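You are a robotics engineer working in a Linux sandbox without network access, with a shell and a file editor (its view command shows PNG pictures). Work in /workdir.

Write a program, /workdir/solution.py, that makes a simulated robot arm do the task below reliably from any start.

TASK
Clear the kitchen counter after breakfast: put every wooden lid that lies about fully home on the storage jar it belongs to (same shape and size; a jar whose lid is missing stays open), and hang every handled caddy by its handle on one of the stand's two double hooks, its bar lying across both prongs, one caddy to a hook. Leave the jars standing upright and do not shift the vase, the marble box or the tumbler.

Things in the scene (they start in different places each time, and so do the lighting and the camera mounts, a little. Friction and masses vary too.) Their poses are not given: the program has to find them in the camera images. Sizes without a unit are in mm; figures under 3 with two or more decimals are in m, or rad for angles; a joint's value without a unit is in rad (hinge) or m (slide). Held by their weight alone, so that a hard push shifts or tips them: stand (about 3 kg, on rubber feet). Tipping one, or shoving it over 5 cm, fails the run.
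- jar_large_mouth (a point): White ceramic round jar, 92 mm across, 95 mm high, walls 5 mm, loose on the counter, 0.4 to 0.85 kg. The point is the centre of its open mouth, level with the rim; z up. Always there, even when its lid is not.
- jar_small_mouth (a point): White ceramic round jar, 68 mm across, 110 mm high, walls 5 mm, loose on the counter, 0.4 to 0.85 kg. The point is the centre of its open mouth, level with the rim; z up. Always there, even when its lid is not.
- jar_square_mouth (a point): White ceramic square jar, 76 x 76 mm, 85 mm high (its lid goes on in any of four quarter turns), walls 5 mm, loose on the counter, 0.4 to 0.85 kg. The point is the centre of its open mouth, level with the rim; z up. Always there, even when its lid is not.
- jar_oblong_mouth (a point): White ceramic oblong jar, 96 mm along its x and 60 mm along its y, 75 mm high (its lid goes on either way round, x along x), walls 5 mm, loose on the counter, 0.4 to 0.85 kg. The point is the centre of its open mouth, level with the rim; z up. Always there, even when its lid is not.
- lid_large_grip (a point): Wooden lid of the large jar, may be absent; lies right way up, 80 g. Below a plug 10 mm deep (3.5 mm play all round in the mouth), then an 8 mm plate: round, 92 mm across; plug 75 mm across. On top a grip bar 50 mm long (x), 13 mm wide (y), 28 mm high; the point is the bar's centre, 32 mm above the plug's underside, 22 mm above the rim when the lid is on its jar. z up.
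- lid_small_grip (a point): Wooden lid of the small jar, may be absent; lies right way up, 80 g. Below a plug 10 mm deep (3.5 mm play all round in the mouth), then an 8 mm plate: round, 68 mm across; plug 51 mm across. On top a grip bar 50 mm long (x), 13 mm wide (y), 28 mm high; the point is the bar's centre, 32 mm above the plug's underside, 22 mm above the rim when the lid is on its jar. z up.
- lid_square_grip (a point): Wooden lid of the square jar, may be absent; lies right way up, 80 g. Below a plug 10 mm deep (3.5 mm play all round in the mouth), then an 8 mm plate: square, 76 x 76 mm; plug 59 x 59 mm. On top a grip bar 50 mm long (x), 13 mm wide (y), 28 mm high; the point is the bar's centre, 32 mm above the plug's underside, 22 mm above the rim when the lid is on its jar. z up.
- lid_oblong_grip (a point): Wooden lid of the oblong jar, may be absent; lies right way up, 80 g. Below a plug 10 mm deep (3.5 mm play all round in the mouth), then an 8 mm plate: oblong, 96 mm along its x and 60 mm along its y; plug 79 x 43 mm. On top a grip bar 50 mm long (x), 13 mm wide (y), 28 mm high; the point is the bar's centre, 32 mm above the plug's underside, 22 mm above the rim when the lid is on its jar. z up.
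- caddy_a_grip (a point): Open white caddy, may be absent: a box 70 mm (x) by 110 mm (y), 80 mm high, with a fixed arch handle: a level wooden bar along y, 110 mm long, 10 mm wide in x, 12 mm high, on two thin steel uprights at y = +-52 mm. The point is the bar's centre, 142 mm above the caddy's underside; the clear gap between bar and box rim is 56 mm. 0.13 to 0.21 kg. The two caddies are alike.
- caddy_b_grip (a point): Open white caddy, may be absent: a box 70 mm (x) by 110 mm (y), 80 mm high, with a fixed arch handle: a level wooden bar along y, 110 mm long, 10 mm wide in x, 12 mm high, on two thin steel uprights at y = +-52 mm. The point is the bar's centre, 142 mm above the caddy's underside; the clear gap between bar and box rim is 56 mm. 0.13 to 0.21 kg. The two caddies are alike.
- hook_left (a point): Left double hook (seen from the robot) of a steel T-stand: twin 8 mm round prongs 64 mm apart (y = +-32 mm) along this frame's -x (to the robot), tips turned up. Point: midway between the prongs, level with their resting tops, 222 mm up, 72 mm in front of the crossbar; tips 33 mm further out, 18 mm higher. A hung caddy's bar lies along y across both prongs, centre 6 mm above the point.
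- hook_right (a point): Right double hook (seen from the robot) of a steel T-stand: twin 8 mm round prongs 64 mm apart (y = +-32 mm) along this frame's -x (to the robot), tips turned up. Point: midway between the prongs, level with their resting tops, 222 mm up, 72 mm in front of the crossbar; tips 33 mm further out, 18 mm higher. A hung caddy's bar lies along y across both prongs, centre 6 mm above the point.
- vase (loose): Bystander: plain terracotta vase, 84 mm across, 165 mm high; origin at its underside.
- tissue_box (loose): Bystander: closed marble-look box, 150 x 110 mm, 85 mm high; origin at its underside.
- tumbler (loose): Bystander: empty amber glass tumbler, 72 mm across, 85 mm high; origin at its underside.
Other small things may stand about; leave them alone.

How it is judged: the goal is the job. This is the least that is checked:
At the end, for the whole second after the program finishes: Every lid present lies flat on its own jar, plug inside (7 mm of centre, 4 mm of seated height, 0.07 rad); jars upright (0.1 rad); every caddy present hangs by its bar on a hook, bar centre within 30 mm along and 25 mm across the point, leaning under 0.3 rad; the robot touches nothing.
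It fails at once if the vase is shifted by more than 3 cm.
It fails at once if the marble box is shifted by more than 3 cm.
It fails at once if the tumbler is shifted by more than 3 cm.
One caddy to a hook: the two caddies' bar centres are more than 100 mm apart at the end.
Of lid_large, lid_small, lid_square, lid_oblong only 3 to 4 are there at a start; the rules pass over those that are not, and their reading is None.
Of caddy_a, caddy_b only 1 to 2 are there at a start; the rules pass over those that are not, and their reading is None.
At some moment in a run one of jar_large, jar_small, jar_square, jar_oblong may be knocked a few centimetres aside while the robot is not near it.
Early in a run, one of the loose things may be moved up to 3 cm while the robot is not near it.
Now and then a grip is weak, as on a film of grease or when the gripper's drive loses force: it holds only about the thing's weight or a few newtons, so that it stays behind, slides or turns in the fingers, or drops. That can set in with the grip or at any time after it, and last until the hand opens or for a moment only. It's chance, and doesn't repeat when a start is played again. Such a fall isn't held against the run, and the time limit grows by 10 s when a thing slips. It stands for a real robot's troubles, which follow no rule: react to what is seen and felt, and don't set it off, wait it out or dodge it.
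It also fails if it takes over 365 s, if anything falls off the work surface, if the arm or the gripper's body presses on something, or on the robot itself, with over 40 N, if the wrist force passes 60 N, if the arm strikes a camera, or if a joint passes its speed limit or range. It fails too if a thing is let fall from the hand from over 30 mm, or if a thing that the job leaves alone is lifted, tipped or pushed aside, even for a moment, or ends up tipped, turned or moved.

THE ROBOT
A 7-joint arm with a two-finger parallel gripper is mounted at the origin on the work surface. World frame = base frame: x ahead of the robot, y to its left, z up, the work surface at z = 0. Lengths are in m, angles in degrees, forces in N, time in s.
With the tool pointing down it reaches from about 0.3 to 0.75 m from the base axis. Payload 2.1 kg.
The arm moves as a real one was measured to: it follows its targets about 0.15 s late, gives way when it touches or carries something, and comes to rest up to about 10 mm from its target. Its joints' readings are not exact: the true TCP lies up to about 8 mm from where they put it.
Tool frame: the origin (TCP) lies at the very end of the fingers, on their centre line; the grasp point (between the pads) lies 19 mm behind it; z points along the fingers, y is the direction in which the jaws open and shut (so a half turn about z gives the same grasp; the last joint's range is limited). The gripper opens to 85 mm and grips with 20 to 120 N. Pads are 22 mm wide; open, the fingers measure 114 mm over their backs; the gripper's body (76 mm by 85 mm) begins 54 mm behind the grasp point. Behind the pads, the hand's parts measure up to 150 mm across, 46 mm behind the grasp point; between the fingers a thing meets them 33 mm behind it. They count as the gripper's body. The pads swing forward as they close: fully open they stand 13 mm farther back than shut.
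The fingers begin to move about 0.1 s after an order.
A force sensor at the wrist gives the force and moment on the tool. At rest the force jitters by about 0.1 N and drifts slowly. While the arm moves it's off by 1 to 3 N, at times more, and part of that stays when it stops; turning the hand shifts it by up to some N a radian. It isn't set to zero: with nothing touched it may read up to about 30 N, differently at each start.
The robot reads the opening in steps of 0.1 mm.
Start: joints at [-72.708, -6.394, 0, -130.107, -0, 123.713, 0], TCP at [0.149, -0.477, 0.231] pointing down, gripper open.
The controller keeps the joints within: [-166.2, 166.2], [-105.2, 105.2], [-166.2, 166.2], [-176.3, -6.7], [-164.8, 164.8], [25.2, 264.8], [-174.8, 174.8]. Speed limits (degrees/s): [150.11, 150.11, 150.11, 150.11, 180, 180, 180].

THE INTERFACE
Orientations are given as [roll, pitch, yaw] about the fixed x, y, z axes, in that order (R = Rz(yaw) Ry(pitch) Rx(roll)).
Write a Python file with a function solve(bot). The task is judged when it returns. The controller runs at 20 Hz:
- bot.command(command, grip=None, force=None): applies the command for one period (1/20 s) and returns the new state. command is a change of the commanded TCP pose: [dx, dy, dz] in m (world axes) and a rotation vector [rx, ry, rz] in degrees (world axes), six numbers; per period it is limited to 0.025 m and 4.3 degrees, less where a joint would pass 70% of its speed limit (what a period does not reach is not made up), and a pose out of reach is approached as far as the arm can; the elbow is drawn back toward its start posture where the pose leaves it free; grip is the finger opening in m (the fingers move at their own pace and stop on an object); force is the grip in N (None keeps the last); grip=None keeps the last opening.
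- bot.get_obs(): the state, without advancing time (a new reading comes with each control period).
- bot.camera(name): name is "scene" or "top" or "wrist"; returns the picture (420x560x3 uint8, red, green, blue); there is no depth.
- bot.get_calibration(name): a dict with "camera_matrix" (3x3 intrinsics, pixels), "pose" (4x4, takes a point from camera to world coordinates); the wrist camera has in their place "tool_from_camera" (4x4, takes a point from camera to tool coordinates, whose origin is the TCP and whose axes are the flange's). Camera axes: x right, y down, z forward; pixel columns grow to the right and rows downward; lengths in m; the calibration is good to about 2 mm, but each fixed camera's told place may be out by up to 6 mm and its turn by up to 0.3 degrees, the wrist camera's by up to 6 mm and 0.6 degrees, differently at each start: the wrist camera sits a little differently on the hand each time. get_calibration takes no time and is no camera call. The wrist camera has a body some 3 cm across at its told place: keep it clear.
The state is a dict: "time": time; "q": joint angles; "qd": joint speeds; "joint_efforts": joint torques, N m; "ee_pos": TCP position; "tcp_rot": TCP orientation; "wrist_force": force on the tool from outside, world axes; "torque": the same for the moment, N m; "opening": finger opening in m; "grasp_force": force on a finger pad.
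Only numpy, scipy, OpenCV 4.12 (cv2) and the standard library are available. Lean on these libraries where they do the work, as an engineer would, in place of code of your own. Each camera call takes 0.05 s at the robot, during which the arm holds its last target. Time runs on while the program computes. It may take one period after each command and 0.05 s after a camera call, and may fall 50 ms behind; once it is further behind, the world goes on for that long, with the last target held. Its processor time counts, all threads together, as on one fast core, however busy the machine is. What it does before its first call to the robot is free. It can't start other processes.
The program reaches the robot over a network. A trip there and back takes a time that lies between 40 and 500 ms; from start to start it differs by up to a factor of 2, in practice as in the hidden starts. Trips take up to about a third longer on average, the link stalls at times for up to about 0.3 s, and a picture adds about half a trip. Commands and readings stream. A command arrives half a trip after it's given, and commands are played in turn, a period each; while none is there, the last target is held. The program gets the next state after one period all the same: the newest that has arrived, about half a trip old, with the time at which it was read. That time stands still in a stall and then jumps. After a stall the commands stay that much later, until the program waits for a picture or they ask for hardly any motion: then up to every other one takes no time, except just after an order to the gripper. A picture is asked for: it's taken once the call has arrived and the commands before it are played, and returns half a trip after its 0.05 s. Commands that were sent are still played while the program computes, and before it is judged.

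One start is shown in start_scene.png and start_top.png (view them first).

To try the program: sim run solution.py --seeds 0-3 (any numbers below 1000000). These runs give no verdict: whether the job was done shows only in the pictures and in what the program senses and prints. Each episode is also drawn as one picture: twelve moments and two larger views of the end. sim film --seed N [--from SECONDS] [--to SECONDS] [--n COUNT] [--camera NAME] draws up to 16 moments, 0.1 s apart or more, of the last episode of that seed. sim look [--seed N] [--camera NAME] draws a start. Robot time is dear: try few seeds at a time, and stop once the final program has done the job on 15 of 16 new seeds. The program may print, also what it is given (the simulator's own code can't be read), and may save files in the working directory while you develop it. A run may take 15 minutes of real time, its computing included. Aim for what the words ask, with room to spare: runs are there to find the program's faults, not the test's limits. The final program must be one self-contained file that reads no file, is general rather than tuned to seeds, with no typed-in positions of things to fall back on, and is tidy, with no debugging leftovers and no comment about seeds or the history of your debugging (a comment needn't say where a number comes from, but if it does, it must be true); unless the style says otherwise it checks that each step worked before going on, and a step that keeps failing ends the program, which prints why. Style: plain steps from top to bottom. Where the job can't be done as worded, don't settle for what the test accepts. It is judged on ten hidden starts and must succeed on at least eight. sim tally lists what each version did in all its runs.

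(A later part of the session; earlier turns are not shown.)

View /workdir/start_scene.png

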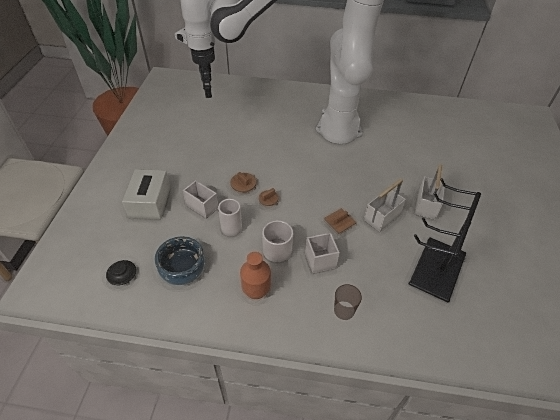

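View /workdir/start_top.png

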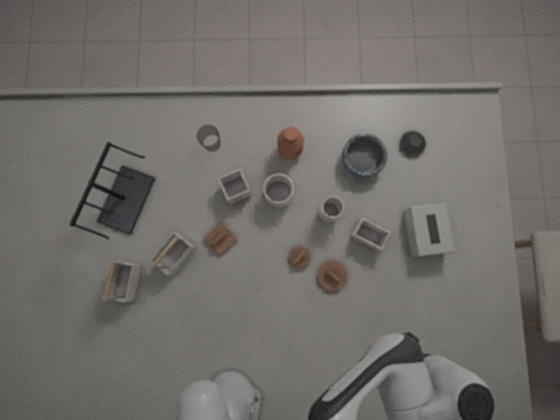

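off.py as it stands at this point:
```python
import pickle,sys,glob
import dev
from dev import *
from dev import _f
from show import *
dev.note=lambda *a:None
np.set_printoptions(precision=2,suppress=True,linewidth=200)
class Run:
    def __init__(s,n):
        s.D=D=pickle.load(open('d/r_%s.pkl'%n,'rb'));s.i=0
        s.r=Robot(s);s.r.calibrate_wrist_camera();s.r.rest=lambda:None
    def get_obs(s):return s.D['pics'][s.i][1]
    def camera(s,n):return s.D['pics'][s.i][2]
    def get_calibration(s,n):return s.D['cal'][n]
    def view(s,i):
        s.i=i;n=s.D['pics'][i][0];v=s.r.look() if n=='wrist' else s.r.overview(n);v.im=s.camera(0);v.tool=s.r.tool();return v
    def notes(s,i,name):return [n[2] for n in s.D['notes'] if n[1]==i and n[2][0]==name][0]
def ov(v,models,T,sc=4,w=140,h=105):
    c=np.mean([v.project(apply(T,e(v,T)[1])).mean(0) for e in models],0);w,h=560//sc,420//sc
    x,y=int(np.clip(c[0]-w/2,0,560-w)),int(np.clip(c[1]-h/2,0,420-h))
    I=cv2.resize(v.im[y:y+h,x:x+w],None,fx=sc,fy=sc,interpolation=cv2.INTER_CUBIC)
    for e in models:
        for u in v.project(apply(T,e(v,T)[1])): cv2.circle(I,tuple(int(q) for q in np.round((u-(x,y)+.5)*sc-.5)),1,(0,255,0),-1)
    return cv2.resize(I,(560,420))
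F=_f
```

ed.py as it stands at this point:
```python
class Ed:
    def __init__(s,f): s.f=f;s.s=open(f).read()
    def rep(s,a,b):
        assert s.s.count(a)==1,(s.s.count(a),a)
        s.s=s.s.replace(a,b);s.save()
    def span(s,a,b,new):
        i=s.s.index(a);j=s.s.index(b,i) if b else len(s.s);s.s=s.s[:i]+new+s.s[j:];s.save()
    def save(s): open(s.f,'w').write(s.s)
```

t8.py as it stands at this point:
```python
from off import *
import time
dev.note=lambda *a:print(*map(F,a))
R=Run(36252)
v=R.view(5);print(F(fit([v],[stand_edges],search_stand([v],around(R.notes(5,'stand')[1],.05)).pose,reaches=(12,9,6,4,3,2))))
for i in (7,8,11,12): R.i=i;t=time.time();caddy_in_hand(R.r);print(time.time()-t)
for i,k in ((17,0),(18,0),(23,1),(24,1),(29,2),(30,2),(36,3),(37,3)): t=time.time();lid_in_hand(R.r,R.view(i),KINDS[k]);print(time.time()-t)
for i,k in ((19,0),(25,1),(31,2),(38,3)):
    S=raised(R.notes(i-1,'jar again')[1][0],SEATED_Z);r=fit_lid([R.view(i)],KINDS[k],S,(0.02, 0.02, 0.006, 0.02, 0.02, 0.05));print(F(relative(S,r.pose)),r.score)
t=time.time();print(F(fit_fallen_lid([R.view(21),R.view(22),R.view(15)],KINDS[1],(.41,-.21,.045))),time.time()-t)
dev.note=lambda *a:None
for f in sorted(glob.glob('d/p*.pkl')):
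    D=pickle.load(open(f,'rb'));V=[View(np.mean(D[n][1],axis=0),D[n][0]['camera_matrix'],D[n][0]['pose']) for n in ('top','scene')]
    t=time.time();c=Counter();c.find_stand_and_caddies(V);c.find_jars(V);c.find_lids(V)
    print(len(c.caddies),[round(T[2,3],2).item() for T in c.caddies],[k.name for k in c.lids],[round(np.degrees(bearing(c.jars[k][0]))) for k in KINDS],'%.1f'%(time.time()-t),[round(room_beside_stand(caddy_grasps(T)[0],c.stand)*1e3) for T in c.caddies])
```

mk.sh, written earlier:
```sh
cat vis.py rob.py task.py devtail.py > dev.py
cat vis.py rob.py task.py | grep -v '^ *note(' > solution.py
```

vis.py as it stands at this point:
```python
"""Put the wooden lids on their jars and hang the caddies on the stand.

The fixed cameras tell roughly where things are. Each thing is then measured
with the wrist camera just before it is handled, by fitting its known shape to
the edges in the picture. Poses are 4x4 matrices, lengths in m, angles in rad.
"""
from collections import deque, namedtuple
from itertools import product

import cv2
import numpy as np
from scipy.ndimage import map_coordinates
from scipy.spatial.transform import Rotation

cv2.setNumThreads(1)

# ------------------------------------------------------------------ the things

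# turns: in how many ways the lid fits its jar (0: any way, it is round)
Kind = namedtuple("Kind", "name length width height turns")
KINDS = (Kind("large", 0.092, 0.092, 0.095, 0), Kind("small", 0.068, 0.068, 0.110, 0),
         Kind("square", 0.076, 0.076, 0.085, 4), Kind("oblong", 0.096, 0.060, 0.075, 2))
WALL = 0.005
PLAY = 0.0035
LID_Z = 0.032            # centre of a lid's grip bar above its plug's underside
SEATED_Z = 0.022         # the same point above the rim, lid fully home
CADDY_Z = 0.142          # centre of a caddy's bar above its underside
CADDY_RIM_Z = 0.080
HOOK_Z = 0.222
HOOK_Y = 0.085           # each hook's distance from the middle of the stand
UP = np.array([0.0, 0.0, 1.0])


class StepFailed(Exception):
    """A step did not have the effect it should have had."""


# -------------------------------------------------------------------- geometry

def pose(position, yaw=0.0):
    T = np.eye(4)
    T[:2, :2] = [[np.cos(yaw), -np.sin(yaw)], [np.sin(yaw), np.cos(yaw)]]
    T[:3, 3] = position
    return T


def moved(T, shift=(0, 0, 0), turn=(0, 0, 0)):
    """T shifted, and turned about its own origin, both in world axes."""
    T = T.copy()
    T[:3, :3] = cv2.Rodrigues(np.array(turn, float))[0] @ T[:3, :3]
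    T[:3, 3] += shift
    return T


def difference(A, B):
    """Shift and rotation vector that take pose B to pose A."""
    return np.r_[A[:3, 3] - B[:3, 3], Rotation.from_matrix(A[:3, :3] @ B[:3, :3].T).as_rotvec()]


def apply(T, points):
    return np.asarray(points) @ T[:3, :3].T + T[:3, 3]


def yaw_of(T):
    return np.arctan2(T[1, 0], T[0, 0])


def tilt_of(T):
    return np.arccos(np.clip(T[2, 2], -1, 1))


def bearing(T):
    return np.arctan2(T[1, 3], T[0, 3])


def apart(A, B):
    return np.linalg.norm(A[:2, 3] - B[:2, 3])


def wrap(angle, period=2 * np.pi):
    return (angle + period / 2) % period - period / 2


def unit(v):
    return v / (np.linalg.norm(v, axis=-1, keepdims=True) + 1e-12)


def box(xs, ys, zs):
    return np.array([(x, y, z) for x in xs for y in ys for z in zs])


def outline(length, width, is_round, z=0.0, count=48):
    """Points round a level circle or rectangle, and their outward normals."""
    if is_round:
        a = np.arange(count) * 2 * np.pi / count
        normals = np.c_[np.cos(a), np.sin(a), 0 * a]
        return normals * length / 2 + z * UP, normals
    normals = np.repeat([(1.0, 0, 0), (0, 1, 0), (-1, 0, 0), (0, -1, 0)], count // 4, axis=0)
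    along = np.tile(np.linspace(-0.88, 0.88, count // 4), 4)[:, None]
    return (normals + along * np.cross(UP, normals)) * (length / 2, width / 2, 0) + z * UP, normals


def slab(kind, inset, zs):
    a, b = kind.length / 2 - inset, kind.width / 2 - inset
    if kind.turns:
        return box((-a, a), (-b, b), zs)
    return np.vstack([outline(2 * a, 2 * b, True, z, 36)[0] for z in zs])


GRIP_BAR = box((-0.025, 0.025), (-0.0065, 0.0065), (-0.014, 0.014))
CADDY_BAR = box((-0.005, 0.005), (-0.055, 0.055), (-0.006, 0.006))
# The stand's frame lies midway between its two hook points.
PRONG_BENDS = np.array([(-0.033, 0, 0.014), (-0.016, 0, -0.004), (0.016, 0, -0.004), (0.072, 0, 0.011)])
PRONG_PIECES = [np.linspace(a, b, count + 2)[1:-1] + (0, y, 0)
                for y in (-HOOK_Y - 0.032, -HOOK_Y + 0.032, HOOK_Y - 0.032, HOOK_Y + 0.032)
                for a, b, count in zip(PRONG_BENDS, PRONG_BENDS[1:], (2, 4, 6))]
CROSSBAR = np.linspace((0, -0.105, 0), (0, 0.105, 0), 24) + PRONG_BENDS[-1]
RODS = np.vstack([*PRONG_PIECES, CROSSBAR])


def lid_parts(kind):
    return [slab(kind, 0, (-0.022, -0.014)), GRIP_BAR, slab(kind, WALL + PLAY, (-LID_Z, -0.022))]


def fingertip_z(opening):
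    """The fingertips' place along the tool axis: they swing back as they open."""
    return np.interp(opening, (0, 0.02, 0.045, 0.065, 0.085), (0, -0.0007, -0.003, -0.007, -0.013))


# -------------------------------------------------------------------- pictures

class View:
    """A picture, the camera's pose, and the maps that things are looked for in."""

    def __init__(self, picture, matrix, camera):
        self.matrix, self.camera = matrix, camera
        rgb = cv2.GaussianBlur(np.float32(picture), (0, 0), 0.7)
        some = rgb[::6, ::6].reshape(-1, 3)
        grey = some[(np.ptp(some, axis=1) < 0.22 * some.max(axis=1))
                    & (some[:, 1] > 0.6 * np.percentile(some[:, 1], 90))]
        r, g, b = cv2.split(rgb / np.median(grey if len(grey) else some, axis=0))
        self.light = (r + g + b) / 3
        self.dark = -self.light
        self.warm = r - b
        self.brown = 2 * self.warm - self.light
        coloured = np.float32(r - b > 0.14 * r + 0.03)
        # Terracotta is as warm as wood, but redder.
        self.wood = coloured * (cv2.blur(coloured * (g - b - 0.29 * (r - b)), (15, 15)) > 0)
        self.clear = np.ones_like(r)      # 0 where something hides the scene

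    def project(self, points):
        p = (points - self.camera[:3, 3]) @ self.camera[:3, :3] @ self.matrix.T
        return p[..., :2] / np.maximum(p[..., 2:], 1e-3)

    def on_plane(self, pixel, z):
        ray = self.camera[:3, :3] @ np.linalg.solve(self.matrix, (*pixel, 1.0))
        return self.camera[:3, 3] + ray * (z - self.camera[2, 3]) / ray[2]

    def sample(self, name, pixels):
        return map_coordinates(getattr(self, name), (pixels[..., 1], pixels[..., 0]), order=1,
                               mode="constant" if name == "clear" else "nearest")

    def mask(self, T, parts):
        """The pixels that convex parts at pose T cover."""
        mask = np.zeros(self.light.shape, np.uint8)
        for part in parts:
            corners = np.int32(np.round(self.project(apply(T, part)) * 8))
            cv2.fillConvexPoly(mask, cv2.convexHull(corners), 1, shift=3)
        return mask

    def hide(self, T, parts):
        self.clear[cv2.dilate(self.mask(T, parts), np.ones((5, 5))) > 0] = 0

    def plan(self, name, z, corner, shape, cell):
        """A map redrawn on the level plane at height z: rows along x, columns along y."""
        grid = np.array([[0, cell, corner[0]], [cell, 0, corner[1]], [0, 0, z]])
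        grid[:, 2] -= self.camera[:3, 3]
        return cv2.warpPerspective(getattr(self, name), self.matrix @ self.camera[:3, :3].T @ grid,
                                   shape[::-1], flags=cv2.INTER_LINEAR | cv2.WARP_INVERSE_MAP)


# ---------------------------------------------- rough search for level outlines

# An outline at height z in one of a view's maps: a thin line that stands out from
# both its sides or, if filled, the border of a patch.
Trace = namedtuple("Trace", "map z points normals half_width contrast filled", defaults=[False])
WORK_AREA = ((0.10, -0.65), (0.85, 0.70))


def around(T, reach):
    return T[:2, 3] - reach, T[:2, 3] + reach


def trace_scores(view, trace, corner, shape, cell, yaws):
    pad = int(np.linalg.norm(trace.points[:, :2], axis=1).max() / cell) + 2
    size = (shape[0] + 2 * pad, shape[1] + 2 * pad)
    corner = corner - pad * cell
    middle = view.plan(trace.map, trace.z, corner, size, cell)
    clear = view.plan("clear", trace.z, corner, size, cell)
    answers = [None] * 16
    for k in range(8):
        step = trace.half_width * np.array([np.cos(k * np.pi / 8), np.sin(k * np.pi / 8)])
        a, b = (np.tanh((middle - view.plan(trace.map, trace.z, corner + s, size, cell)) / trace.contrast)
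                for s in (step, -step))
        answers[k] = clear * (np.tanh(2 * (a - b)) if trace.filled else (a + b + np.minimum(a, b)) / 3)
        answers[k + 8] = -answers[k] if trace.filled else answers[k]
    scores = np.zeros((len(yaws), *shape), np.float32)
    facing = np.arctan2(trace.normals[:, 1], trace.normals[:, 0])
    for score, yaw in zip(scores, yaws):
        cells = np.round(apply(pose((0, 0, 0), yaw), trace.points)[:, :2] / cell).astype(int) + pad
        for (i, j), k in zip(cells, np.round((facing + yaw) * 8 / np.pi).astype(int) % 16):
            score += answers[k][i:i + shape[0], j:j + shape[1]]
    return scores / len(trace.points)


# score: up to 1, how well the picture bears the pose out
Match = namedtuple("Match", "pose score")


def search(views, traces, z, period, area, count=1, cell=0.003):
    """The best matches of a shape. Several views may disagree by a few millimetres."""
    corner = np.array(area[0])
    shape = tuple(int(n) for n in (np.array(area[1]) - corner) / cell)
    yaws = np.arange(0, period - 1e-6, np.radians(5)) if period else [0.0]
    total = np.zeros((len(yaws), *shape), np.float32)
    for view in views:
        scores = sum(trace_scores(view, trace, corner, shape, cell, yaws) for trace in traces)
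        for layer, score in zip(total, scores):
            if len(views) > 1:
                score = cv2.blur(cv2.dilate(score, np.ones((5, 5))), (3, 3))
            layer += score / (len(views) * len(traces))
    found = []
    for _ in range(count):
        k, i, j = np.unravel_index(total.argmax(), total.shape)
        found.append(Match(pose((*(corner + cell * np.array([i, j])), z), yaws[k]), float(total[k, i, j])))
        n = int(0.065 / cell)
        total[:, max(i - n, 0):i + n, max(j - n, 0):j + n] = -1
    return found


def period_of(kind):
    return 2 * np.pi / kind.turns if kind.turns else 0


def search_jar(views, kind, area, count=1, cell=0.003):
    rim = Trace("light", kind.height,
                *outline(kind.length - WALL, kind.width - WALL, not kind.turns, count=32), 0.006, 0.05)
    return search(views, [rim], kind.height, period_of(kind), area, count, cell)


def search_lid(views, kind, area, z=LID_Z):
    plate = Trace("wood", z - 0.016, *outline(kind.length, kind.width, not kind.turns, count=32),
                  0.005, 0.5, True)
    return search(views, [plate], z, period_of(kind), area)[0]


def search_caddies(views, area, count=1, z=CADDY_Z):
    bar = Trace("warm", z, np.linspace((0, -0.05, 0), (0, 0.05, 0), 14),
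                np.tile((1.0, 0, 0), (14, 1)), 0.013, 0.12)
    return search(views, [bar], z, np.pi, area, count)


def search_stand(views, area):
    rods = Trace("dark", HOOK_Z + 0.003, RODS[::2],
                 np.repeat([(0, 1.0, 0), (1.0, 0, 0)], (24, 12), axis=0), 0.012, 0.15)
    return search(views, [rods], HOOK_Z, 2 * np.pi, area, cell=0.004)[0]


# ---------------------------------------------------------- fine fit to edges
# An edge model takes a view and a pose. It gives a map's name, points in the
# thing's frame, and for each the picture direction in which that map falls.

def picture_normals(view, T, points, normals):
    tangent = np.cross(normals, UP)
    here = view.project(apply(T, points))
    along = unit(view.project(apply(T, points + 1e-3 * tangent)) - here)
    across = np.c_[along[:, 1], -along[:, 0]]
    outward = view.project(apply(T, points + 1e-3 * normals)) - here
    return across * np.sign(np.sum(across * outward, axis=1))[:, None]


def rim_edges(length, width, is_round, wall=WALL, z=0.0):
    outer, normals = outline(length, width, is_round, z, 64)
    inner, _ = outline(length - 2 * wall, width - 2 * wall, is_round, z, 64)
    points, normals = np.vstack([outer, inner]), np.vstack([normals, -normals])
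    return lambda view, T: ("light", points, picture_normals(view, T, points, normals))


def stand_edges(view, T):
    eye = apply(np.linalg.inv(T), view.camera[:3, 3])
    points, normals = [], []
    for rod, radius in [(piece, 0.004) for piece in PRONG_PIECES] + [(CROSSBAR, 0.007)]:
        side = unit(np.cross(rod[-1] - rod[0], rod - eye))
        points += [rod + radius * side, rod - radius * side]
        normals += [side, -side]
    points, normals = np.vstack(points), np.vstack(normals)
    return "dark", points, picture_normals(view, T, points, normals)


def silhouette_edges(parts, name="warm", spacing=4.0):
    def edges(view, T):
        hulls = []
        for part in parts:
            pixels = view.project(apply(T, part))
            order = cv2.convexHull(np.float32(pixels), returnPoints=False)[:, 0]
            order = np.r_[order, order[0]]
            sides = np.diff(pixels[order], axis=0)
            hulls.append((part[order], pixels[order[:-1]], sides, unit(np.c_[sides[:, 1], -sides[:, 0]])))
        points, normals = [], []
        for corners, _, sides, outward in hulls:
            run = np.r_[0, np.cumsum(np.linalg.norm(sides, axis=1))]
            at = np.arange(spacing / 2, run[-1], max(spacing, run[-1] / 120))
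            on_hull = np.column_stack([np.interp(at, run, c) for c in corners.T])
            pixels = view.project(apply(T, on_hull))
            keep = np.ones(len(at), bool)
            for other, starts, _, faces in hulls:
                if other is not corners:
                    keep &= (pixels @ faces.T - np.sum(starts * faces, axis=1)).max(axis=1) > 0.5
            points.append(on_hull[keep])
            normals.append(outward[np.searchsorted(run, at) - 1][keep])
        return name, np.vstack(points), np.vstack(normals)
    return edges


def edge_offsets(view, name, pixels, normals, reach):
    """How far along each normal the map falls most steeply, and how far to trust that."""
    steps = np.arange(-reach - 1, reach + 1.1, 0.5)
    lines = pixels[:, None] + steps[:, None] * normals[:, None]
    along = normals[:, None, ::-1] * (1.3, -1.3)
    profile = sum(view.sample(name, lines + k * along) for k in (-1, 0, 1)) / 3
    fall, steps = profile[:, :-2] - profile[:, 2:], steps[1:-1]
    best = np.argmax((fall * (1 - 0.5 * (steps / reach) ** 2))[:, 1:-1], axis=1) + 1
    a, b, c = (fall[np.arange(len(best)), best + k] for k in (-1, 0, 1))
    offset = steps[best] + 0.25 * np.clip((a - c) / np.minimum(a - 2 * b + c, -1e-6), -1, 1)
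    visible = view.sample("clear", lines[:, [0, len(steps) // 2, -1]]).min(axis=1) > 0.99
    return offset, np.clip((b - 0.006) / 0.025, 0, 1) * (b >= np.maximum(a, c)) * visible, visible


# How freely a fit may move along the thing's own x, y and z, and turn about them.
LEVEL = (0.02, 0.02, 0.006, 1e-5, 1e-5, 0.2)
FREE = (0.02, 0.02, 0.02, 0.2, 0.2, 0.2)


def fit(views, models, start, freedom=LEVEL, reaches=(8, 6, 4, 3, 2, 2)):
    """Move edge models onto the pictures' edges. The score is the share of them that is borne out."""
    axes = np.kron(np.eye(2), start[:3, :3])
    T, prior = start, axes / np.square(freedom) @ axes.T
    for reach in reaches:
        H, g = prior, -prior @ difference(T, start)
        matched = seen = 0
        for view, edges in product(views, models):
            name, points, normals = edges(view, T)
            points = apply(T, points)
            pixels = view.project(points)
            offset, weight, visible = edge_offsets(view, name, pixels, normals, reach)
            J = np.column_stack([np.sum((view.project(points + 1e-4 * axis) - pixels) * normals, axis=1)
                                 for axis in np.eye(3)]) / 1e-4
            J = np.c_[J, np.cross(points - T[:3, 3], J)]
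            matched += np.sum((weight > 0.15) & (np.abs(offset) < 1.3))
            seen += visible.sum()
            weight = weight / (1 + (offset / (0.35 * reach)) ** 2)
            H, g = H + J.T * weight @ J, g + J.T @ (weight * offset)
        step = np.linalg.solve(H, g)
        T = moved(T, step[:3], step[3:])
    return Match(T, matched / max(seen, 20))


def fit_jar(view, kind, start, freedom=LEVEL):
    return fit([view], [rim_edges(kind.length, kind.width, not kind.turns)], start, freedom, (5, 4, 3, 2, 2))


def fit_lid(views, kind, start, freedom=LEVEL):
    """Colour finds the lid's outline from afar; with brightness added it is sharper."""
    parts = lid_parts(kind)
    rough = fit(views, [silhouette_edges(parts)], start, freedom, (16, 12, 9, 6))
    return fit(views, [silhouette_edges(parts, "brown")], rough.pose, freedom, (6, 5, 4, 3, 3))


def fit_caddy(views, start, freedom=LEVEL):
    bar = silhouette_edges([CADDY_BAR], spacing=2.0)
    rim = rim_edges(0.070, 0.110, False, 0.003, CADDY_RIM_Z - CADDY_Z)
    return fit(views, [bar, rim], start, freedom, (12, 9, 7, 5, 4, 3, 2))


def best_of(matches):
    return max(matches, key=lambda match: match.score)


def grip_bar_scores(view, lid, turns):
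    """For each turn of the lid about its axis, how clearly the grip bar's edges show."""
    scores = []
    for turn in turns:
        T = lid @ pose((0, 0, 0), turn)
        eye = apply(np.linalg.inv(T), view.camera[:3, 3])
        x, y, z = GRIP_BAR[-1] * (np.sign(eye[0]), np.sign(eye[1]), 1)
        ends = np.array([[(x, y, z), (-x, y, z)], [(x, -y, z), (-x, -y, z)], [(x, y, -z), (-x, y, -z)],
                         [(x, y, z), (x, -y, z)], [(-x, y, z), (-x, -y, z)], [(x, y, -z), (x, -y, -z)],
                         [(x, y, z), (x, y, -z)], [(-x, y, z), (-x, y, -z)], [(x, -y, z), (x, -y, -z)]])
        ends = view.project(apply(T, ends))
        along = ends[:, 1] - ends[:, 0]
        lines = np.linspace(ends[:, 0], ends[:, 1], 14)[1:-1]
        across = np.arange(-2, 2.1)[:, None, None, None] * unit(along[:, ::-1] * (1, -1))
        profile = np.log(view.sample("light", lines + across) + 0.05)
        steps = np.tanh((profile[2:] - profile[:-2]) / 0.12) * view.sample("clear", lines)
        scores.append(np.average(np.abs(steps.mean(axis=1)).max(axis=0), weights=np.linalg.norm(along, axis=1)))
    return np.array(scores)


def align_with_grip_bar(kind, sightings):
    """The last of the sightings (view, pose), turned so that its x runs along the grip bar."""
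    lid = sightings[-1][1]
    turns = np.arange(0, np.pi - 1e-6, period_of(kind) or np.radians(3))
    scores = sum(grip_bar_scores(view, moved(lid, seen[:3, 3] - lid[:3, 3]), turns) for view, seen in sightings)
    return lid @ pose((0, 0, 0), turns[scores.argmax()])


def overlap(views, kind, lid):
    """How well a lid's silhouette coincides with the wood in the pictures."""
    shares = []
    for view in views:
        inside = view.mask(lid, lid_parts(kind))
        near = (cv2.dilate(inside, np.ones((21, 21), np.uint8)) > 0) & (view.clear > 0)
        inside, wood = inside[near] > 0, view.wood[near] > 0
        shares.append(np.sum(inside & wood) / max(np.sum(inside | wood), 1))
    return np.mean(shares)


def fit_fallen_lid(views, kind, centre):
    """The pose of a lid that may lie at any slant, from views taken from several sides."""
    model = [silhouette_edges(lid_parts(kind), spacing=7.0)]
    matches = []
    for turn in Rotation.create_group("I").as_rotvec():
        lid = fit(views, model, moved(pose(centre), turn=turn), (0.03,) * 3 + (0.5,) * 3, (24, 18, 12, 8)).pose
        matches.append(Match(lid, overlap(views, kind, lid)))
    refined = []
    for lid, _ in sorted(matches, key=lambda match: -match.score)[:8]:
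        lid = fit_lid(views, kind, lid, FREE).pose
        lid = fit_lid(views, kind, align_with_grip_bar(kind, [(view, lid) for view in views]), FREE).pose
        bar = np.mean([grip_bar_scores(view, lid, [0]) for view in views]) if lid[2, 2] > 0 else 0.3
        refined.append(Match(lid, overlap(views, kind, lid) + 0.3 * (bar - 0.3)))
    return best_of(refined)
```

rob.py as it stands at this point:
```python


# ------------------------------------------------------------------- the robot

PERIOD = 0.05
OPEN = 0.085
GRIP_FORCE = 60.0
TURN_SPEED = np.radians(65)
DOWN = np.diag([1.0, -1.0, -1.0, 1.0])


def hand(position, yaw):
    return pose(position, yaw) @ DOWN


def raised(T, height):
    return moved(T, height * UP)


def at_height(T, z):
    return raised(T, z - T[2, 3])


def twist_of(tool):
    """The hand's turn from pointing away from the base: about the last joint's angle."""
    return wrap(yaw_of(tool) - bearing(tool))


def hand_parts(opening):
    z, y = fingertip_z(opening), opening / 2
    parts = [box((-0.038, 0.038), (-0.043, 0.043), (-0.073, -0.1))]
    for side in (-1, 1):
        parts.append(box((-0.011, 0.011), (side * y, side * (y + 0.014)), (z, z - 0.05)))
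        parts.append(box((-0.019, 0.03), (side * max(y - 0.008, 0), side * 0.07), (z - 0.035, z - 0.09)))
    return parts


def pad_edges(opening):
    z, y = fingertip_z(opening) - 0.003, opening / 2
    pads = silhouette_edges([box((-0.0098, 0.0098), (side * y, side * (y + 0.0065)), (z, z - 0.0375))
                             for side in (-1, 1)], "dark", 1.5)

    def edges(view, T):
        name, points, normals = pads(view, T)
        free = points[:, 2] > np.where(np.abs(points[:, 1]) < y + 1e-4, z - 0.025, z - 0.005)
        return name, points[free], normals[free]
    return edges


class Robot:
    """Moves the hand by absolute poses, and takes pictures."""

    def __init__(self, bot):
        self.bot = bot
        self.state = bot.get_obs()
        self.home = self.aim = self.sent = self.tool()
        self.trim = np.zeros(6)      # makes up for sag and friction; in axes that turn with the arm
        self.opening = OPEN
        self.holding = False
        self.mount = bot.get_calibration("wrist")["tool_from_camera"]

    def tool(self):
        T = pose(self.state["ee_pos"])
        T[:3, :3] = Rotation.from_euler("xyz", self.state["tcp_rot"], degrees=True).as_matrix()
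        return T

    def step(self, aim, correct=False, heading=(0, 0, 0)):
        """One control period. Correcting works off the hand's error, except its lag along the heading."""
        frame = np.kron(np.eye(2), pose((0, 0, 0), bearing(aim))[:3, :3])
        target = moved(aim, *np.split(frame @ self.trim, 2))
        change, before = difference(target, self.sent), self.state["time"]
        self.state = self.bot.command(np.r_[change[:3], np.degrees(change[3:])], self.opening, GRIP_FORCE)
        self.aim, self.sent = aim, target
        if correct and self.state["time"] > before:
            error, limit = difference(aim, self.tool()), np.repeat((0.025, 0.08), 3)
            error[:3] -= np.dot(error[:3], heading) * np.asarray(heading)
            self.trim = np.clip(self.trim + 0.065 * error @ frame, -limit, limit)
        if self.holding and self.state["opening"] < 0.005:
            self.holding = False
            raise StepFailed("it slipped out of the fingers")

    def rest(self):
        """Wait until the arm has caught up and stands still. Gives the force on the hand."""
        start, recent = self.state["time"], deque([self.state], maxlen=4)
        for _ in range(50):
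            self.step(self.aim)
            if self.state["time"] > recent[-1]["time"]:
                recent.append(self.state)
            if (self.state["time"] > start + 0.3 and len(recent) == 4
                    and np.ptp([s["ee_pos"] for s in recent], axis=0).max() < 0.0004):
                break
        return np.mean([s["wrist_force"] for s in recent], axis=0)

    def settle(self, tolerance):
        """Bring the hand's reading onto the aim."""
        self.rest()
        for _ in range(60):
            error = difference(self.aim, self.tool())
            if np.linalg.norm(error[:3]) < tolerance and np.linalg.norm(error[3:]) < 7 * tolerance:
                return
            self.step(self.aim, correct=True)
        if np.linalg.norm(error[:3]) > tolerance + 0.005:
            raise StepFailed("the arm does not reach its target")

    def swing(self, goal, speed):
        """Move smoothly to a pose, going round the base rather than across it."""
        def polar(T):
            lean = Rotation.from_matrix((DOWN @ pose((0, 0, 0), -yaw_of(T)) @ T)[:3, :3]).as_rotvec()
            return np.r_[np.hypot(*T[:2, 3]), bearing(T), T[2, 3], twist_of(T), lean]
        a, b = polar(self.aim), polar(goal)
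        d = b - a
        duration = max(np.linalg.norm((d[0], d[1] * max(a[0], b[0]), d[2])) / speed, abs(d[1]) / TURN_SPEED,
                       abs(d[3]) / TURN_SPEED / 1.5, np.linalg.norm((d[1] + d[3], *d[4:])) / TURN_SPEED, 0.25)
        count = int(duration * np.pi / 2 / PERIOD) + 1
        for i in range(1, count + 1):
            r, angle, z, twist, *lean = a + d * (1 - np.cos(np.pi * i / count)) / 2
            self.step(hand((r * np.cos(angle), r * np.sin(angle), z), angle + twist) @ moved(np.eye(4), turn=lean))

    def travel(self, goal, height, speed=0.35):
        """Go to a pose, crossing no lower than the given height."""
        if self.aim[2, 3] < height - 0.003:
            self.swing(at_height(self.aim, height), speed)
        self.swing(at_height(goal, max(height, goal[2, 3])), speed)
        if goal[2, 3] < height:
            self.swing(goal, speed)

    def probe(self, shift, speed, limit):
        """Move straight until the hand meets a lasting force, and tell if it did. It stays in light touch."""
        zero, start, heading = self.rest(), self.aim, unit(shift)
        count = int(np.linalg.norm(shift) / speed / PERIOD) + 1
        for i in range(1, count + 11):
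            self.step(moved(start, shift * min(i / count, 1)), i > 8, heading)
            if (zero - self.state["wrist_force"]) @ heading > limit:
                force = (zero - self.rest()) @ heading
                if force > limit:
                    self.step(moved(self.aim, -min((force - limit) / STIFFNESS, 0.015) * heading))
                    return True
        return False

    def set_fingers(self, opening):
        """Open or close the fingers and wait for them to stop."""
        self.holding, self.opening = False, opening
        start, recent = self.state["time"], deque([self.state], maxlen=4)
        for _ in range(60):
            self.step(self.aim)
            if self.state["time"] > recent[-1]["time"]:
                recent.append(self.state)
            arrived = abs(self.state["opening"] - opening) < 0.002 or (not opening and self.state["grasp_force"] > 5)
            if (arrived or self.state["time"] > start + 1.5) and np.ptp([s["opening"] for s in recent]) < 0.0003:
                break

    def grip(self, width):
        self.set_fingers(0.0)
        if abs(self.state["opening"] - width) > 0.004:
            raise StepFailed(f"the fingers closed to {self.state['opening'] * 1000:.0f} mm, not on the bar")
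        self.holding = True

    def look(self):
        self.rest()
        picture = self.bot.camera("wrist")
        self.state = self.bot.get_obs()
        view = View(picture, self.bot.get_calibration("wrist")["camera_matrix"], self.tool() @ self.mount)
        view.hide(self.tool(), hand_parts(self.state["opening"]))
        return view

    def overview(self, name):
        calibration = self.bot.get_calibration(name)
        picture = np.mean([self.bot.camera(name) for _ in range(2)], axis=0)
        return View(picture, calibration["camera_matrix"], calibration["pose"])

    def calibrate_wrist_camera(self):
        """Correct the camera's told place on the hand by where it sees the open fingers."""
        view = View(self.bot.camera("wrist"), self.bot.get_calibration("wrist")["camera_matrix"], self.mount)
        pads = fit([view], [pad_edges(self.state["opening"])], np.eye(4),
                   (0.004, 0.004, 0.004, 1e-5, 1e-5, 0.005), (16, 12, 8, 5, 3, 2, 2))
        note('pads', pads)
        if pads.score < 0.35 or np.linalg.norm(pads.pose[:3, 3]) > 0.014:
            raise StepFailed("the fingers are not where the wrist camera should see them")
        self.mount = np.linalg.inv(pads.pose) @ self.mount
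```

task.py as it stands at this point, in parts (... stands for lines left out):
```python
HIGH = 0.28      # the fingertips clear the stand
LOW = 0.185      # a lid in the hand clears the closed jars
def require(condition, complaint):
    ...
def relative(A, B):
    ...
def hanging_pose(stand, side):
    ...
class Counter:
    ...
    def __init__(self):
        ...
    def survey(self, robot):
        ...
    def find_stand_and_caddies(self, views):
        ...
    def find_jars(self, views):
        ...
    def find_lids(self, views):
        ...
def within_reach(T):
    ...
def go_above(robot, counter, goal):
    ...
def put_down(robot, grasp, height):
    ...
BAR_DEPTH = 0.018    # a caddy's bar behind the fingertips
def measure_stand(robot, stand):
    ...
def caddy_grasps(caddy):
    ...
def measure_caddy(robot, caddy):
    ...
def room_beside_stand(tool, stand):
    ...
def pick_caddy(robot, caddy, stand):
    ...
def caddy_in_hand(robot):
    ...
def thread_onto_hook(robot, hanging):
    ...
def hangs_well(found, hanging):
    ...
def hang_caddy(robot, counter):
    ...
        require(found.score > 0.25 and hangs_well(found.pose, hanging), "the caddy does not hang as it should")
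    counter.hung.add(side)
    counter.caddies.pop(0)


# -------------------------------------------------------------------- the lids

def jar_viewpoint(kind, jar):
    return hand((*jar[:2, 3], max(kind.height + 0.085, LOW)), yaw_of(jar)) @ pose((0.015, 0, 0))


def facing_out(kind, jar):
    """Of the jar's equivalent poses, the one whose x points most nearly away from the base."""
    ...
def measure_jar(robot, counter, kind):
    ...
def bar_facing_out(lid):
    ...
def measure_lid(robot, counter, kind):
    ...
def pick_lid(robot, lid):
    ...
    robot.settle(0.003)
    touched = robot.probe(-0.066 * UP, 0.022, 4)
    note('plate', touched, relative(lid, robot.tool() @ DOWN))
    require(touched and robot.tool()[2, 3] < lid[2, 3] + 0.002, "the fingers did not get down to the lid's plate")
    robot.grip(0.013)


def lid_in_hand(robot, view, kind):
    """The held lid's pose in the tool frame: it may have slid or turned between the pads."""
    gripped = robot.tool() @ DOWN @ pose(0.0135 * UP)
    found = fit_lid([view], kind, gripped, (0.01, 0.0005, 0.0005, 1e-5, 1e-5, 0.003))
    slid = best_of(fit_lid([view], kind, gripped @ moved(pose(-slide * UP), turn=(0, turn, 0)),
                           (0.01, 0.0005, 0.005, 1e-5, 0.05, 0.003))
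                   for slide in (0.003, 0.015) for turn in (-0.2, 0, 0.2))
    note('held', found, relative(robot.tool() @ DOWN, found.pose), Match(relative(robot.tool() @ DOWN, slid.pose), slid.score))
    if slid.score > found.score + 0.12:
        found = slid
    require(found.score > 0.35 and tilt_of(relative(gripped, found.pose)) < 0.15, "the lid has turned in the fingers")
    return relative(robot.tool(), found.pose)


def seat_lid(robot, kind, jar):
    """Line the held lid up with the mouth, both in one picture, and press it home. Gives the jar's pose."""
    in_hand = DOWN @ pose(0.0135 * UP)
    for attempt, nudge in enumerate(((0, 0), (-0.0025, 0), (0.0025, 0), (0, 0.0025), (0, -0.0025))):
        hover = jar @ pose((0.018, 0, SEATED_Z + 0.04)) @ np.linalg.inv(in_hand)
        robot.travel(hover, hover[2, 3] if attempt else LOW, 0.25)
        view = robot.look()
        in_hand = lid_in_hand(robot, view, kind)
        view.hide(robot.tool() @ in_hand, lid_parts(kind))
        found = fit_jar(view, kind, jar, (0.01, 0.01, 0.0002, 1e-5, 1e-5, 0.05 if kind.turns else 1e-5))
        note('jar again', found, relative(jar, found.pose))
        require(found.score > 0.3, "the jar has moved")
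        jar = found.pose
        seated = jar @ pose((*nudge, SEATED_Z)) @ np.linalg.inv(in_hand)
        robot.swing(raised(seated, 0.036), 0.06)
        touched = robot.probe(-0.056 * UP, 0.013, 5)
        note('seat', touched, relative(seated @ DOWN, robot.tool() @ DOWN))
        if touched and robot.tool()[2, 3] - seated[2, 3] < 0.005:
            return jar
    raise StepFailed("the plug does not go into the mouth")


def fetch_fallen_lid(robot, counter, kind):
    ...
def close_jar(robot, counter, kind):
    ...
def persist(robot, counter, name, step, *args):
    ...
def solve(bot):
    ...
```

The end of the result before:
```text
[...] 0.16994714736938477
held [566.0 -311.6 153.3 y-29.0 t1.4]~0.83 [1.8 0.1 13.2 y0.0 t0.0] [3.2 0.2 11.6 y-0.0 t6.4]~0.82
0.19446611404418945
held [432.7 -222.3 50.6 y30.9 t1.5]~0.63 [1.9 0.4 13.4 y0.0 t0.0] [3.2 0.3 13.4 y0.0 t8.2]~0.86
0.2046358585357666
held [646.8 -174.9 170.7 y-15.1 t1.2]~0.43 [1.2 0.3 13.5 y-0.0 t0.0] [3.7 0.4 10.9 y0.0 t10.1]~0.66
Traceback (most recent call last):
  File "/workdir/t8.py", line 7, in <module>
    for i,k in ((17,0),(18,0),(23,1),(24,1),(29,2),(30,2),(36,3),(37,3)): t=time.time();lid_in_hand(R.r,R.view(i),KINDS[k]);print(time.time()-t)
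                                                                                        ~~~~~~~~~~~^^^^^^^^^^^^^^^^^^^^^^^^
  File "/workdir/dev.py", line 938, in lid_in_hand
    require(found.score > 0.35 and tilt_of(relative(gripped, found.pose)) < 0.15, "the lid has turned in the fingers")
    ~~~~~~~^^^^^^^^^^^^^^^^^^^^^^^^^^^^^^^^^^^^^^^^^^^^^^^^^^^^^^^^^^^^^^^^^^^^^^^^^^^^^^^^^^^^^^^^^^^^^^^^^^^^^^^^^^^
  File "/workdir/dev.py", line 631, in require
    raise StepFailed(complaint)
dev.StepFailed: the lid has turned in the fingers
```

```bash
cd /workdir; cat > t9.py <<'E'
from off import *
R=Run(36252);L=[]
cm=[silhouette_edges([CADDY_BAR]),rim_edges(.07,.11,0,.003,-.062)]
def big(v,ms,T,x=220,y=120):
    I=cv2.resize(v.im[y:y+200,x:x+200],None,fx=4,fy=4,interpolation=cv2.INTER_CUBIC)
    for e in ms:
        U=v.project(apply(T,e(v,T)[1]))
        for u,c in zip(U,v.sample('clear',U)): cv2.circle(I,tuple(int(q) for q in np.round((u-(x,y)+.5)*4-.5)),1,(0,255,0) if c>.9 else (255,0,0),-1)
    return I
for i in (8,11):
    v=R.view(i);L.append(big(v,cm,v.tool@caddy_in_hand(R.r)));print(F(v.tool))
for i in (23,24):
    v=R.view(i);k=KINDS[1];T=fit_lid([v],k,v.tool@DOWN@pose(.0135*UP),(0.01, 0.0005, 0.0005, 1e-5, 1e-5, 0.003)).pose;L.append(big(v,[silhouette_edges(lid_parts(k))],T,y=160))
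sheet(L,'a.png',2)
E
python3 t9.py; wc -l vis.py rob.py task.py
```

View /workdir/a.png

```text
[584.3 184.9 252.1 y-34.0 t0.4]
[361.6 322.5 130.7 y-6.2 t0.4]
  441 vis.py
  179 rob.py
  426 task.py
 1046 total
```

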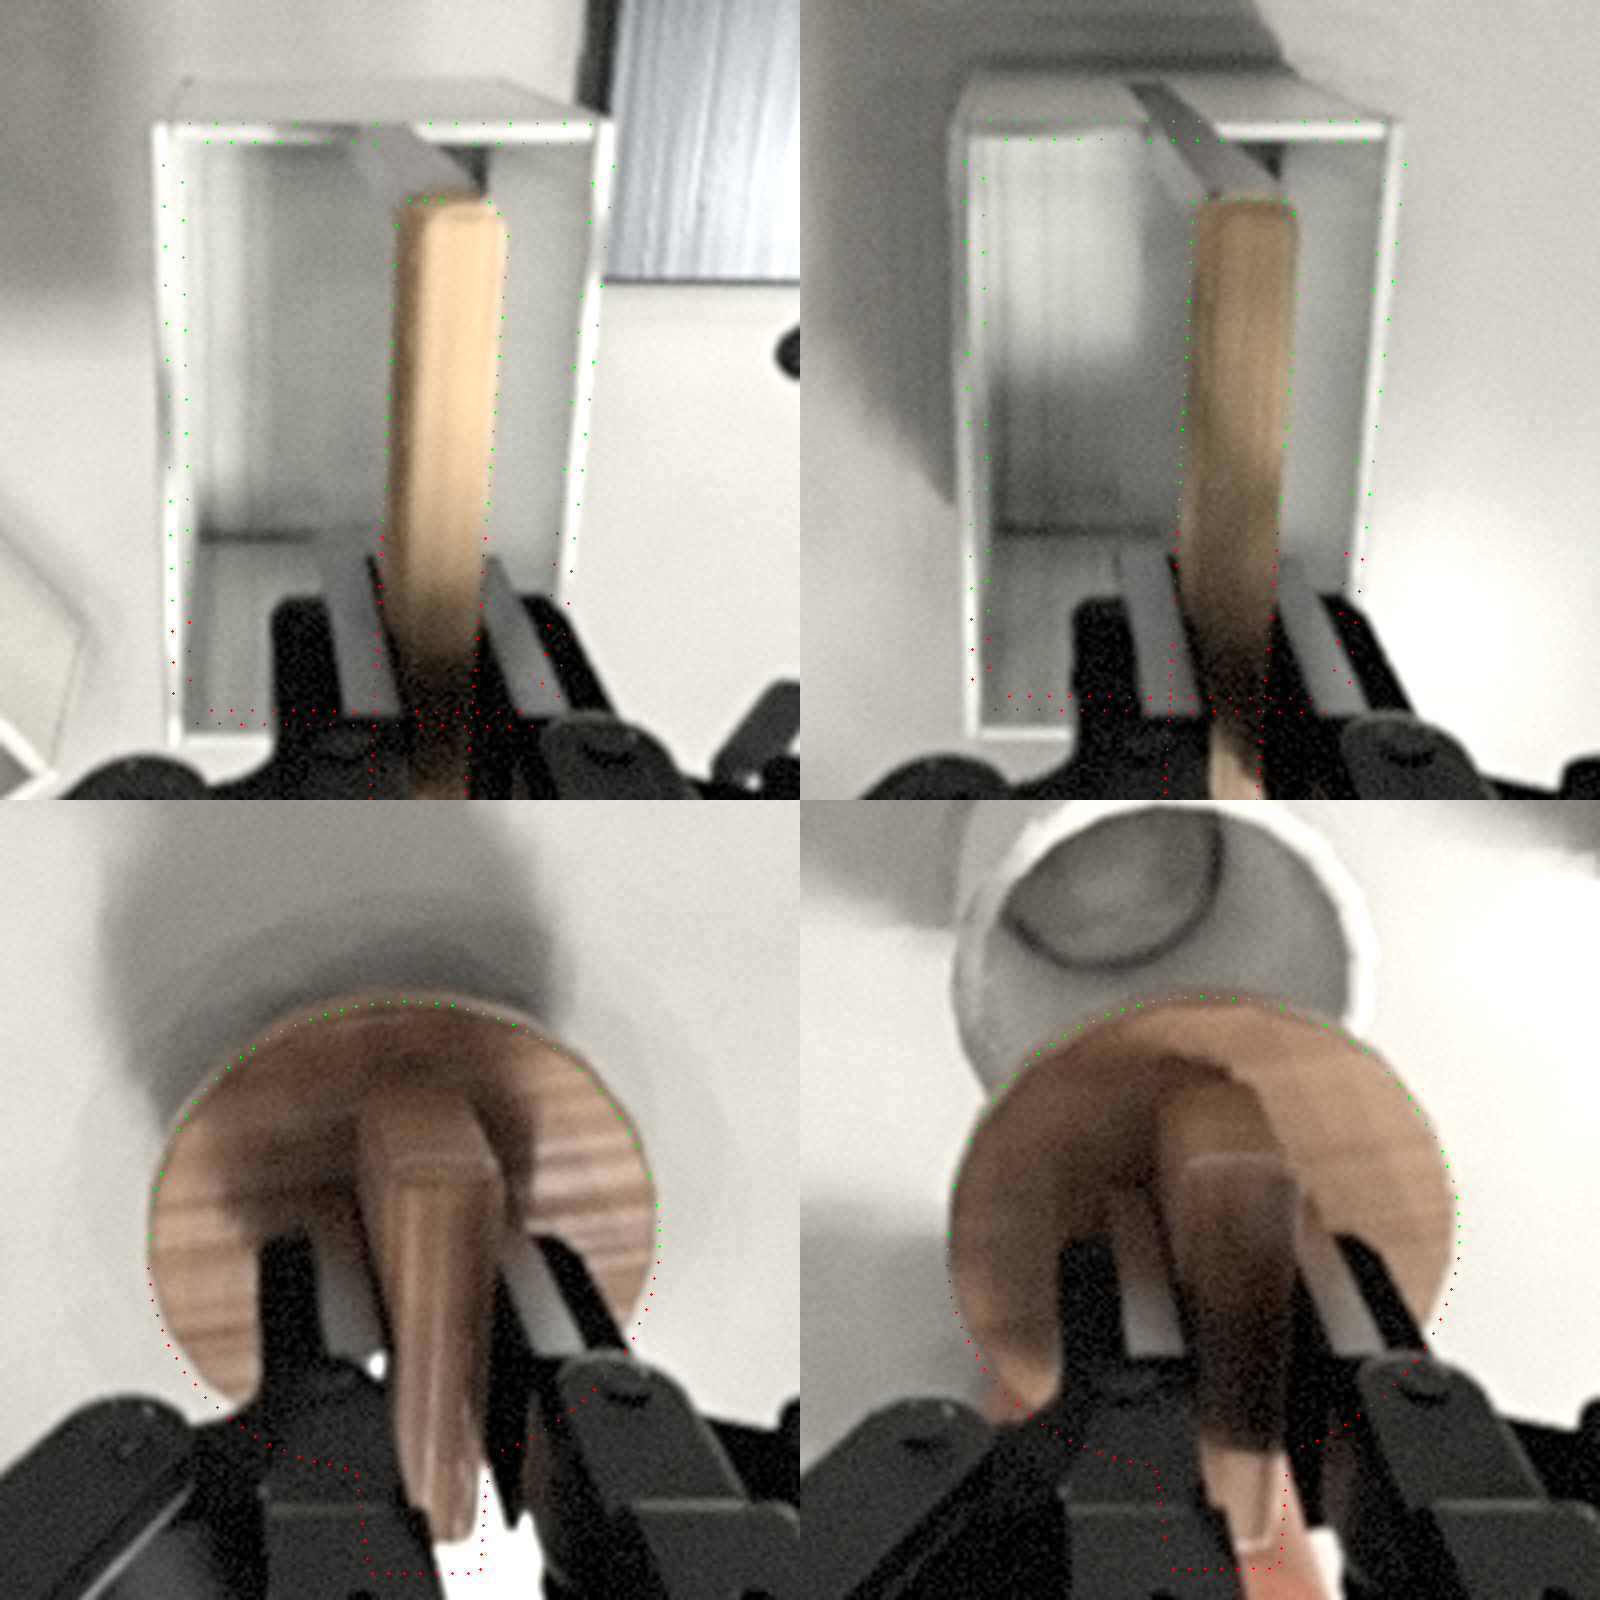

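```bash
cd /workdir; python3 - <<'E'
from ed import Ed
v=Ed('vis.py')
v.rep("CADDY_BAR = box((-0.005, 0.005), (-0.055, 0.055), (-0.006, 0.006))","# Wooden edges are rounded, so their outlines lie a little inside the full size.\nCADDY_BAR = box((-0.0045, 0.0045), (-0.0545, 0.0545), (-0.003, 0.005))")
v.rep("slab(kind, 0, (-0.022, -0.014)), GRIP_BAR,","slab(kind, 0, (-0.0195, -0.015)), 0.94 * GRIP_BAR,")
v.rep("[CADDY_BAR], spacing=2.0)","[CADDY_BAR], spacing=5.0)")
v.rep("False, 0.003, CADDY","False, 0.0025, CADDY")
v.rep("2 * self.warm - self.light","1.5 * self.warm - self.light")
r=Ed('rob.py')
r.rep("        parts.append(box((-0.019, 0.03), (side * max(y - 0.008, 0), side * 0.07), (z - 0.035, z - 0.09)))\n",
"""        parts.append(np.vstack([box((-0.015, 0.015), (side * y, side * (y + 0.025)), [z - 0.042]),
                                box((-0.019, 0.019), (side * 0.005, side * 0.075), [-0.085 + y / 3]),
                                box((-0.019, 0.019), (side * 0.005, side * 0.07), [-0.105])]))
""")
r.rep("GRIP_FORCE = 60.0\n","GRIP_FORCE = 60.0\nSTIFFNESS = 1000.0       # N/m with which the arm gives way, roughly\n")
t=Ed('task.py')
t.span("def lid_in_hand","def seat_lid",'''def lid_in_hand(robot, view, kind):
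    """The held lid's pose in the tool frame, provided it still lies against the fingertips."""
    gripped = robot.tool() @ LID_GRIPPED
    found, free = (fit_lid([view], kind, gripped, (0.01, 0.0005, slide, 1e-5, 1e-5, 0.003)) for slide in (0.0003, 0.01))
    note('held', Match(relative(robot.tool() @ DOWN, found.pose), found.score), Match(relative(robot.tool() @ DOWN, free.pose), free.score))
    require(found.score > 0.35 and (gripped[2, 3] - free.pose[2, 3] < 0.005 or free.score < found.score + 0.1),
            "the lid has slid or turned in the fingers")
    return relative(robot.tool(), found.pose)


''')
t.rep("    in_hand = DOWN @ pose(0.0135 * UP)\n","    in_hand = LID_GRIPPED\n")
t.rep("def jar_viewpoint","LID_GRIPPED = DOWN @ pose(0.0135 * UP)    # a lid in the tool frame, its plate at the fingertips\n\n\ndef jar_viewpoint")
E
sh mk.sh; python3 t8.py
```

```text
pads [0.2 -1.0 -0.4 y-0.1 t0.0]~0.77
[561.2 302.8 230.1 y55.3 t0.0]~0.53
held [424.2 186.7 146.4 y37.8 t0.3]~0.61 [-2.9 0.2 18.8 y90.2 t0.4]
0.21232151985168457
held [581.4 187.5 269.5 y56.0 t1.3]~0.58 [-3.9 0.5 17.3 y90.0 t1.5]
0.21335268020629883
held [358.4 322.9 146.8 y83.9 t0.8]~0.57 [-3.2 0.1 16.2 y90.2 t0.6]
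0.24967002868652344
held [439.4 284.2 268.0 y55.3 t0.4]~0.56 [-3.1 0.2 15.1 y90.0 t0.6]
0.24605679512023926
held [1.4 0.6 13.8 y-0.0 t0.0]~0.75 [1.2 0.4 14.6 y-0.0 t0.0]~0.80
0.07150101661682129
held [1.2 0.1 13.4 y-0.0 t0.0]~0.77 [1.2 0.1 13.3 y-0.0 t0.0]~0.80
0.06249427795410156
held [1.2 0.3 13.4 y0.0 t0.0]~0.81 [0.8 0.2 14.5 y0.0 t0.0]~0.82
0.06392908096313477
held [0.6 0.2 13.2 y-0.0 t0.0]~0.70 [0.7 0.2 12.6 y-0.0 t0.0]~0.66
0.06159257888793945
held [0.8 -0.0 13.0 y0.0 t0.0]~0.88 [0.8 0.0 12.9 y0.0 t0.0]~0.90
0.06570959091186523
held [0.9 -0.0 12.8 y-0.0 t0.0]~0.93 [1.0 0.0 12.5 y-0.0 t0.0]~0.94
0.0642549991607666
held [-2.5 0.3 12.6 y-0.0 t0.0]~0.87 [-2.3 0.4 11.7 y-0.1 t0.0]~0.87
0.06268191337585449
held [-2.9 0.4 13.0 y-0.1 t0.0]~0.63 [-1.9 0.2 8.5 y-0.1 t0.0]~0.79
0.06743741035461426
[1.3 -2.3 2.8 y0.4 t1.6] 0.8421052631578947
[2.5 -1.5 4.3 y-1.5 t0.3] 0.7777777777777778
[4.1 -2.8 2.6 y0.1 t0.8] 0.7916666666666666
[1.4 -3.2 1.1 y-0.8 t2.2] 0.5052631578947369
[417.5 -222.9 37.2 y33.9 t4.5]~0.97 2.132784843444824
2 [0.14, 0.14] ['oblong', 'large', 'square', 'small'] [-14, -27, -41, 0] 2.0 [76, 93]
1 [0.14] ['square', 'large', 'small'] [-14, -43, -28, -1] 1.4 [86]
2 [0.14, 0.14] ['large', 'square', 'oblong', 'small'] [-29, -41, -13, 1] 1.7 [63, 70]
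2 [0.14, 0.14] ['large', 'oblong', 'small', 'square'] [1, -29, -41, -13] 1.6 [30, 67]
2 [0.14, 0.14] ['large', 'square', 'small'] [-41, -26, 1, -14] 1.3 [83, 61]
1 [0.14] ['large', 'square', 'oblong'] [-14, 0, -42, -29] 1.6 [69]
1 [0.14] ['large', 'square', 'oblong', 'small'] [-13, -41, -1, -29] 1.7 [54]
1 [0.14] ['large', 'oblong', 'small', 'square'] [-28, -14, -41, 1] 1.6 [52]
1 [0.14] ['large', 'oblong', 'square'] [-15, -28, -2, -41] 1.3 [68]
2 [0.14, 0.14] ['large', 'square', 'small'] [-40, -27, -12, 0] 1.1 [60, 45]
1 [0.14] ['large', 'oblong', 'square'] [-29, -12, -41, 1] 1.3 [46]
1 [0.14] ['large', 'square', 'oblong'] [-15, -27, 1, -42] 1.7 [83]
1 [0.14] ['large', 'square', 'small', 'oblong'] [-40, -15, -28, 1] 1.8 [76]
2 [0.14, 0.14] ['large', 'square', 'oblong', 'small'] [-27, -42, -2, -13] 1.7 [45, 64]
1 [0.14] ['small', 'oblong', 'square'] [-42, -14, 1, -29] 1.6 [60]
2 [0.14, 0.14] ['square', 'large', 'oblong', 'small'] [-29, -15, 0, -44] 1.2 [81, 47]
```

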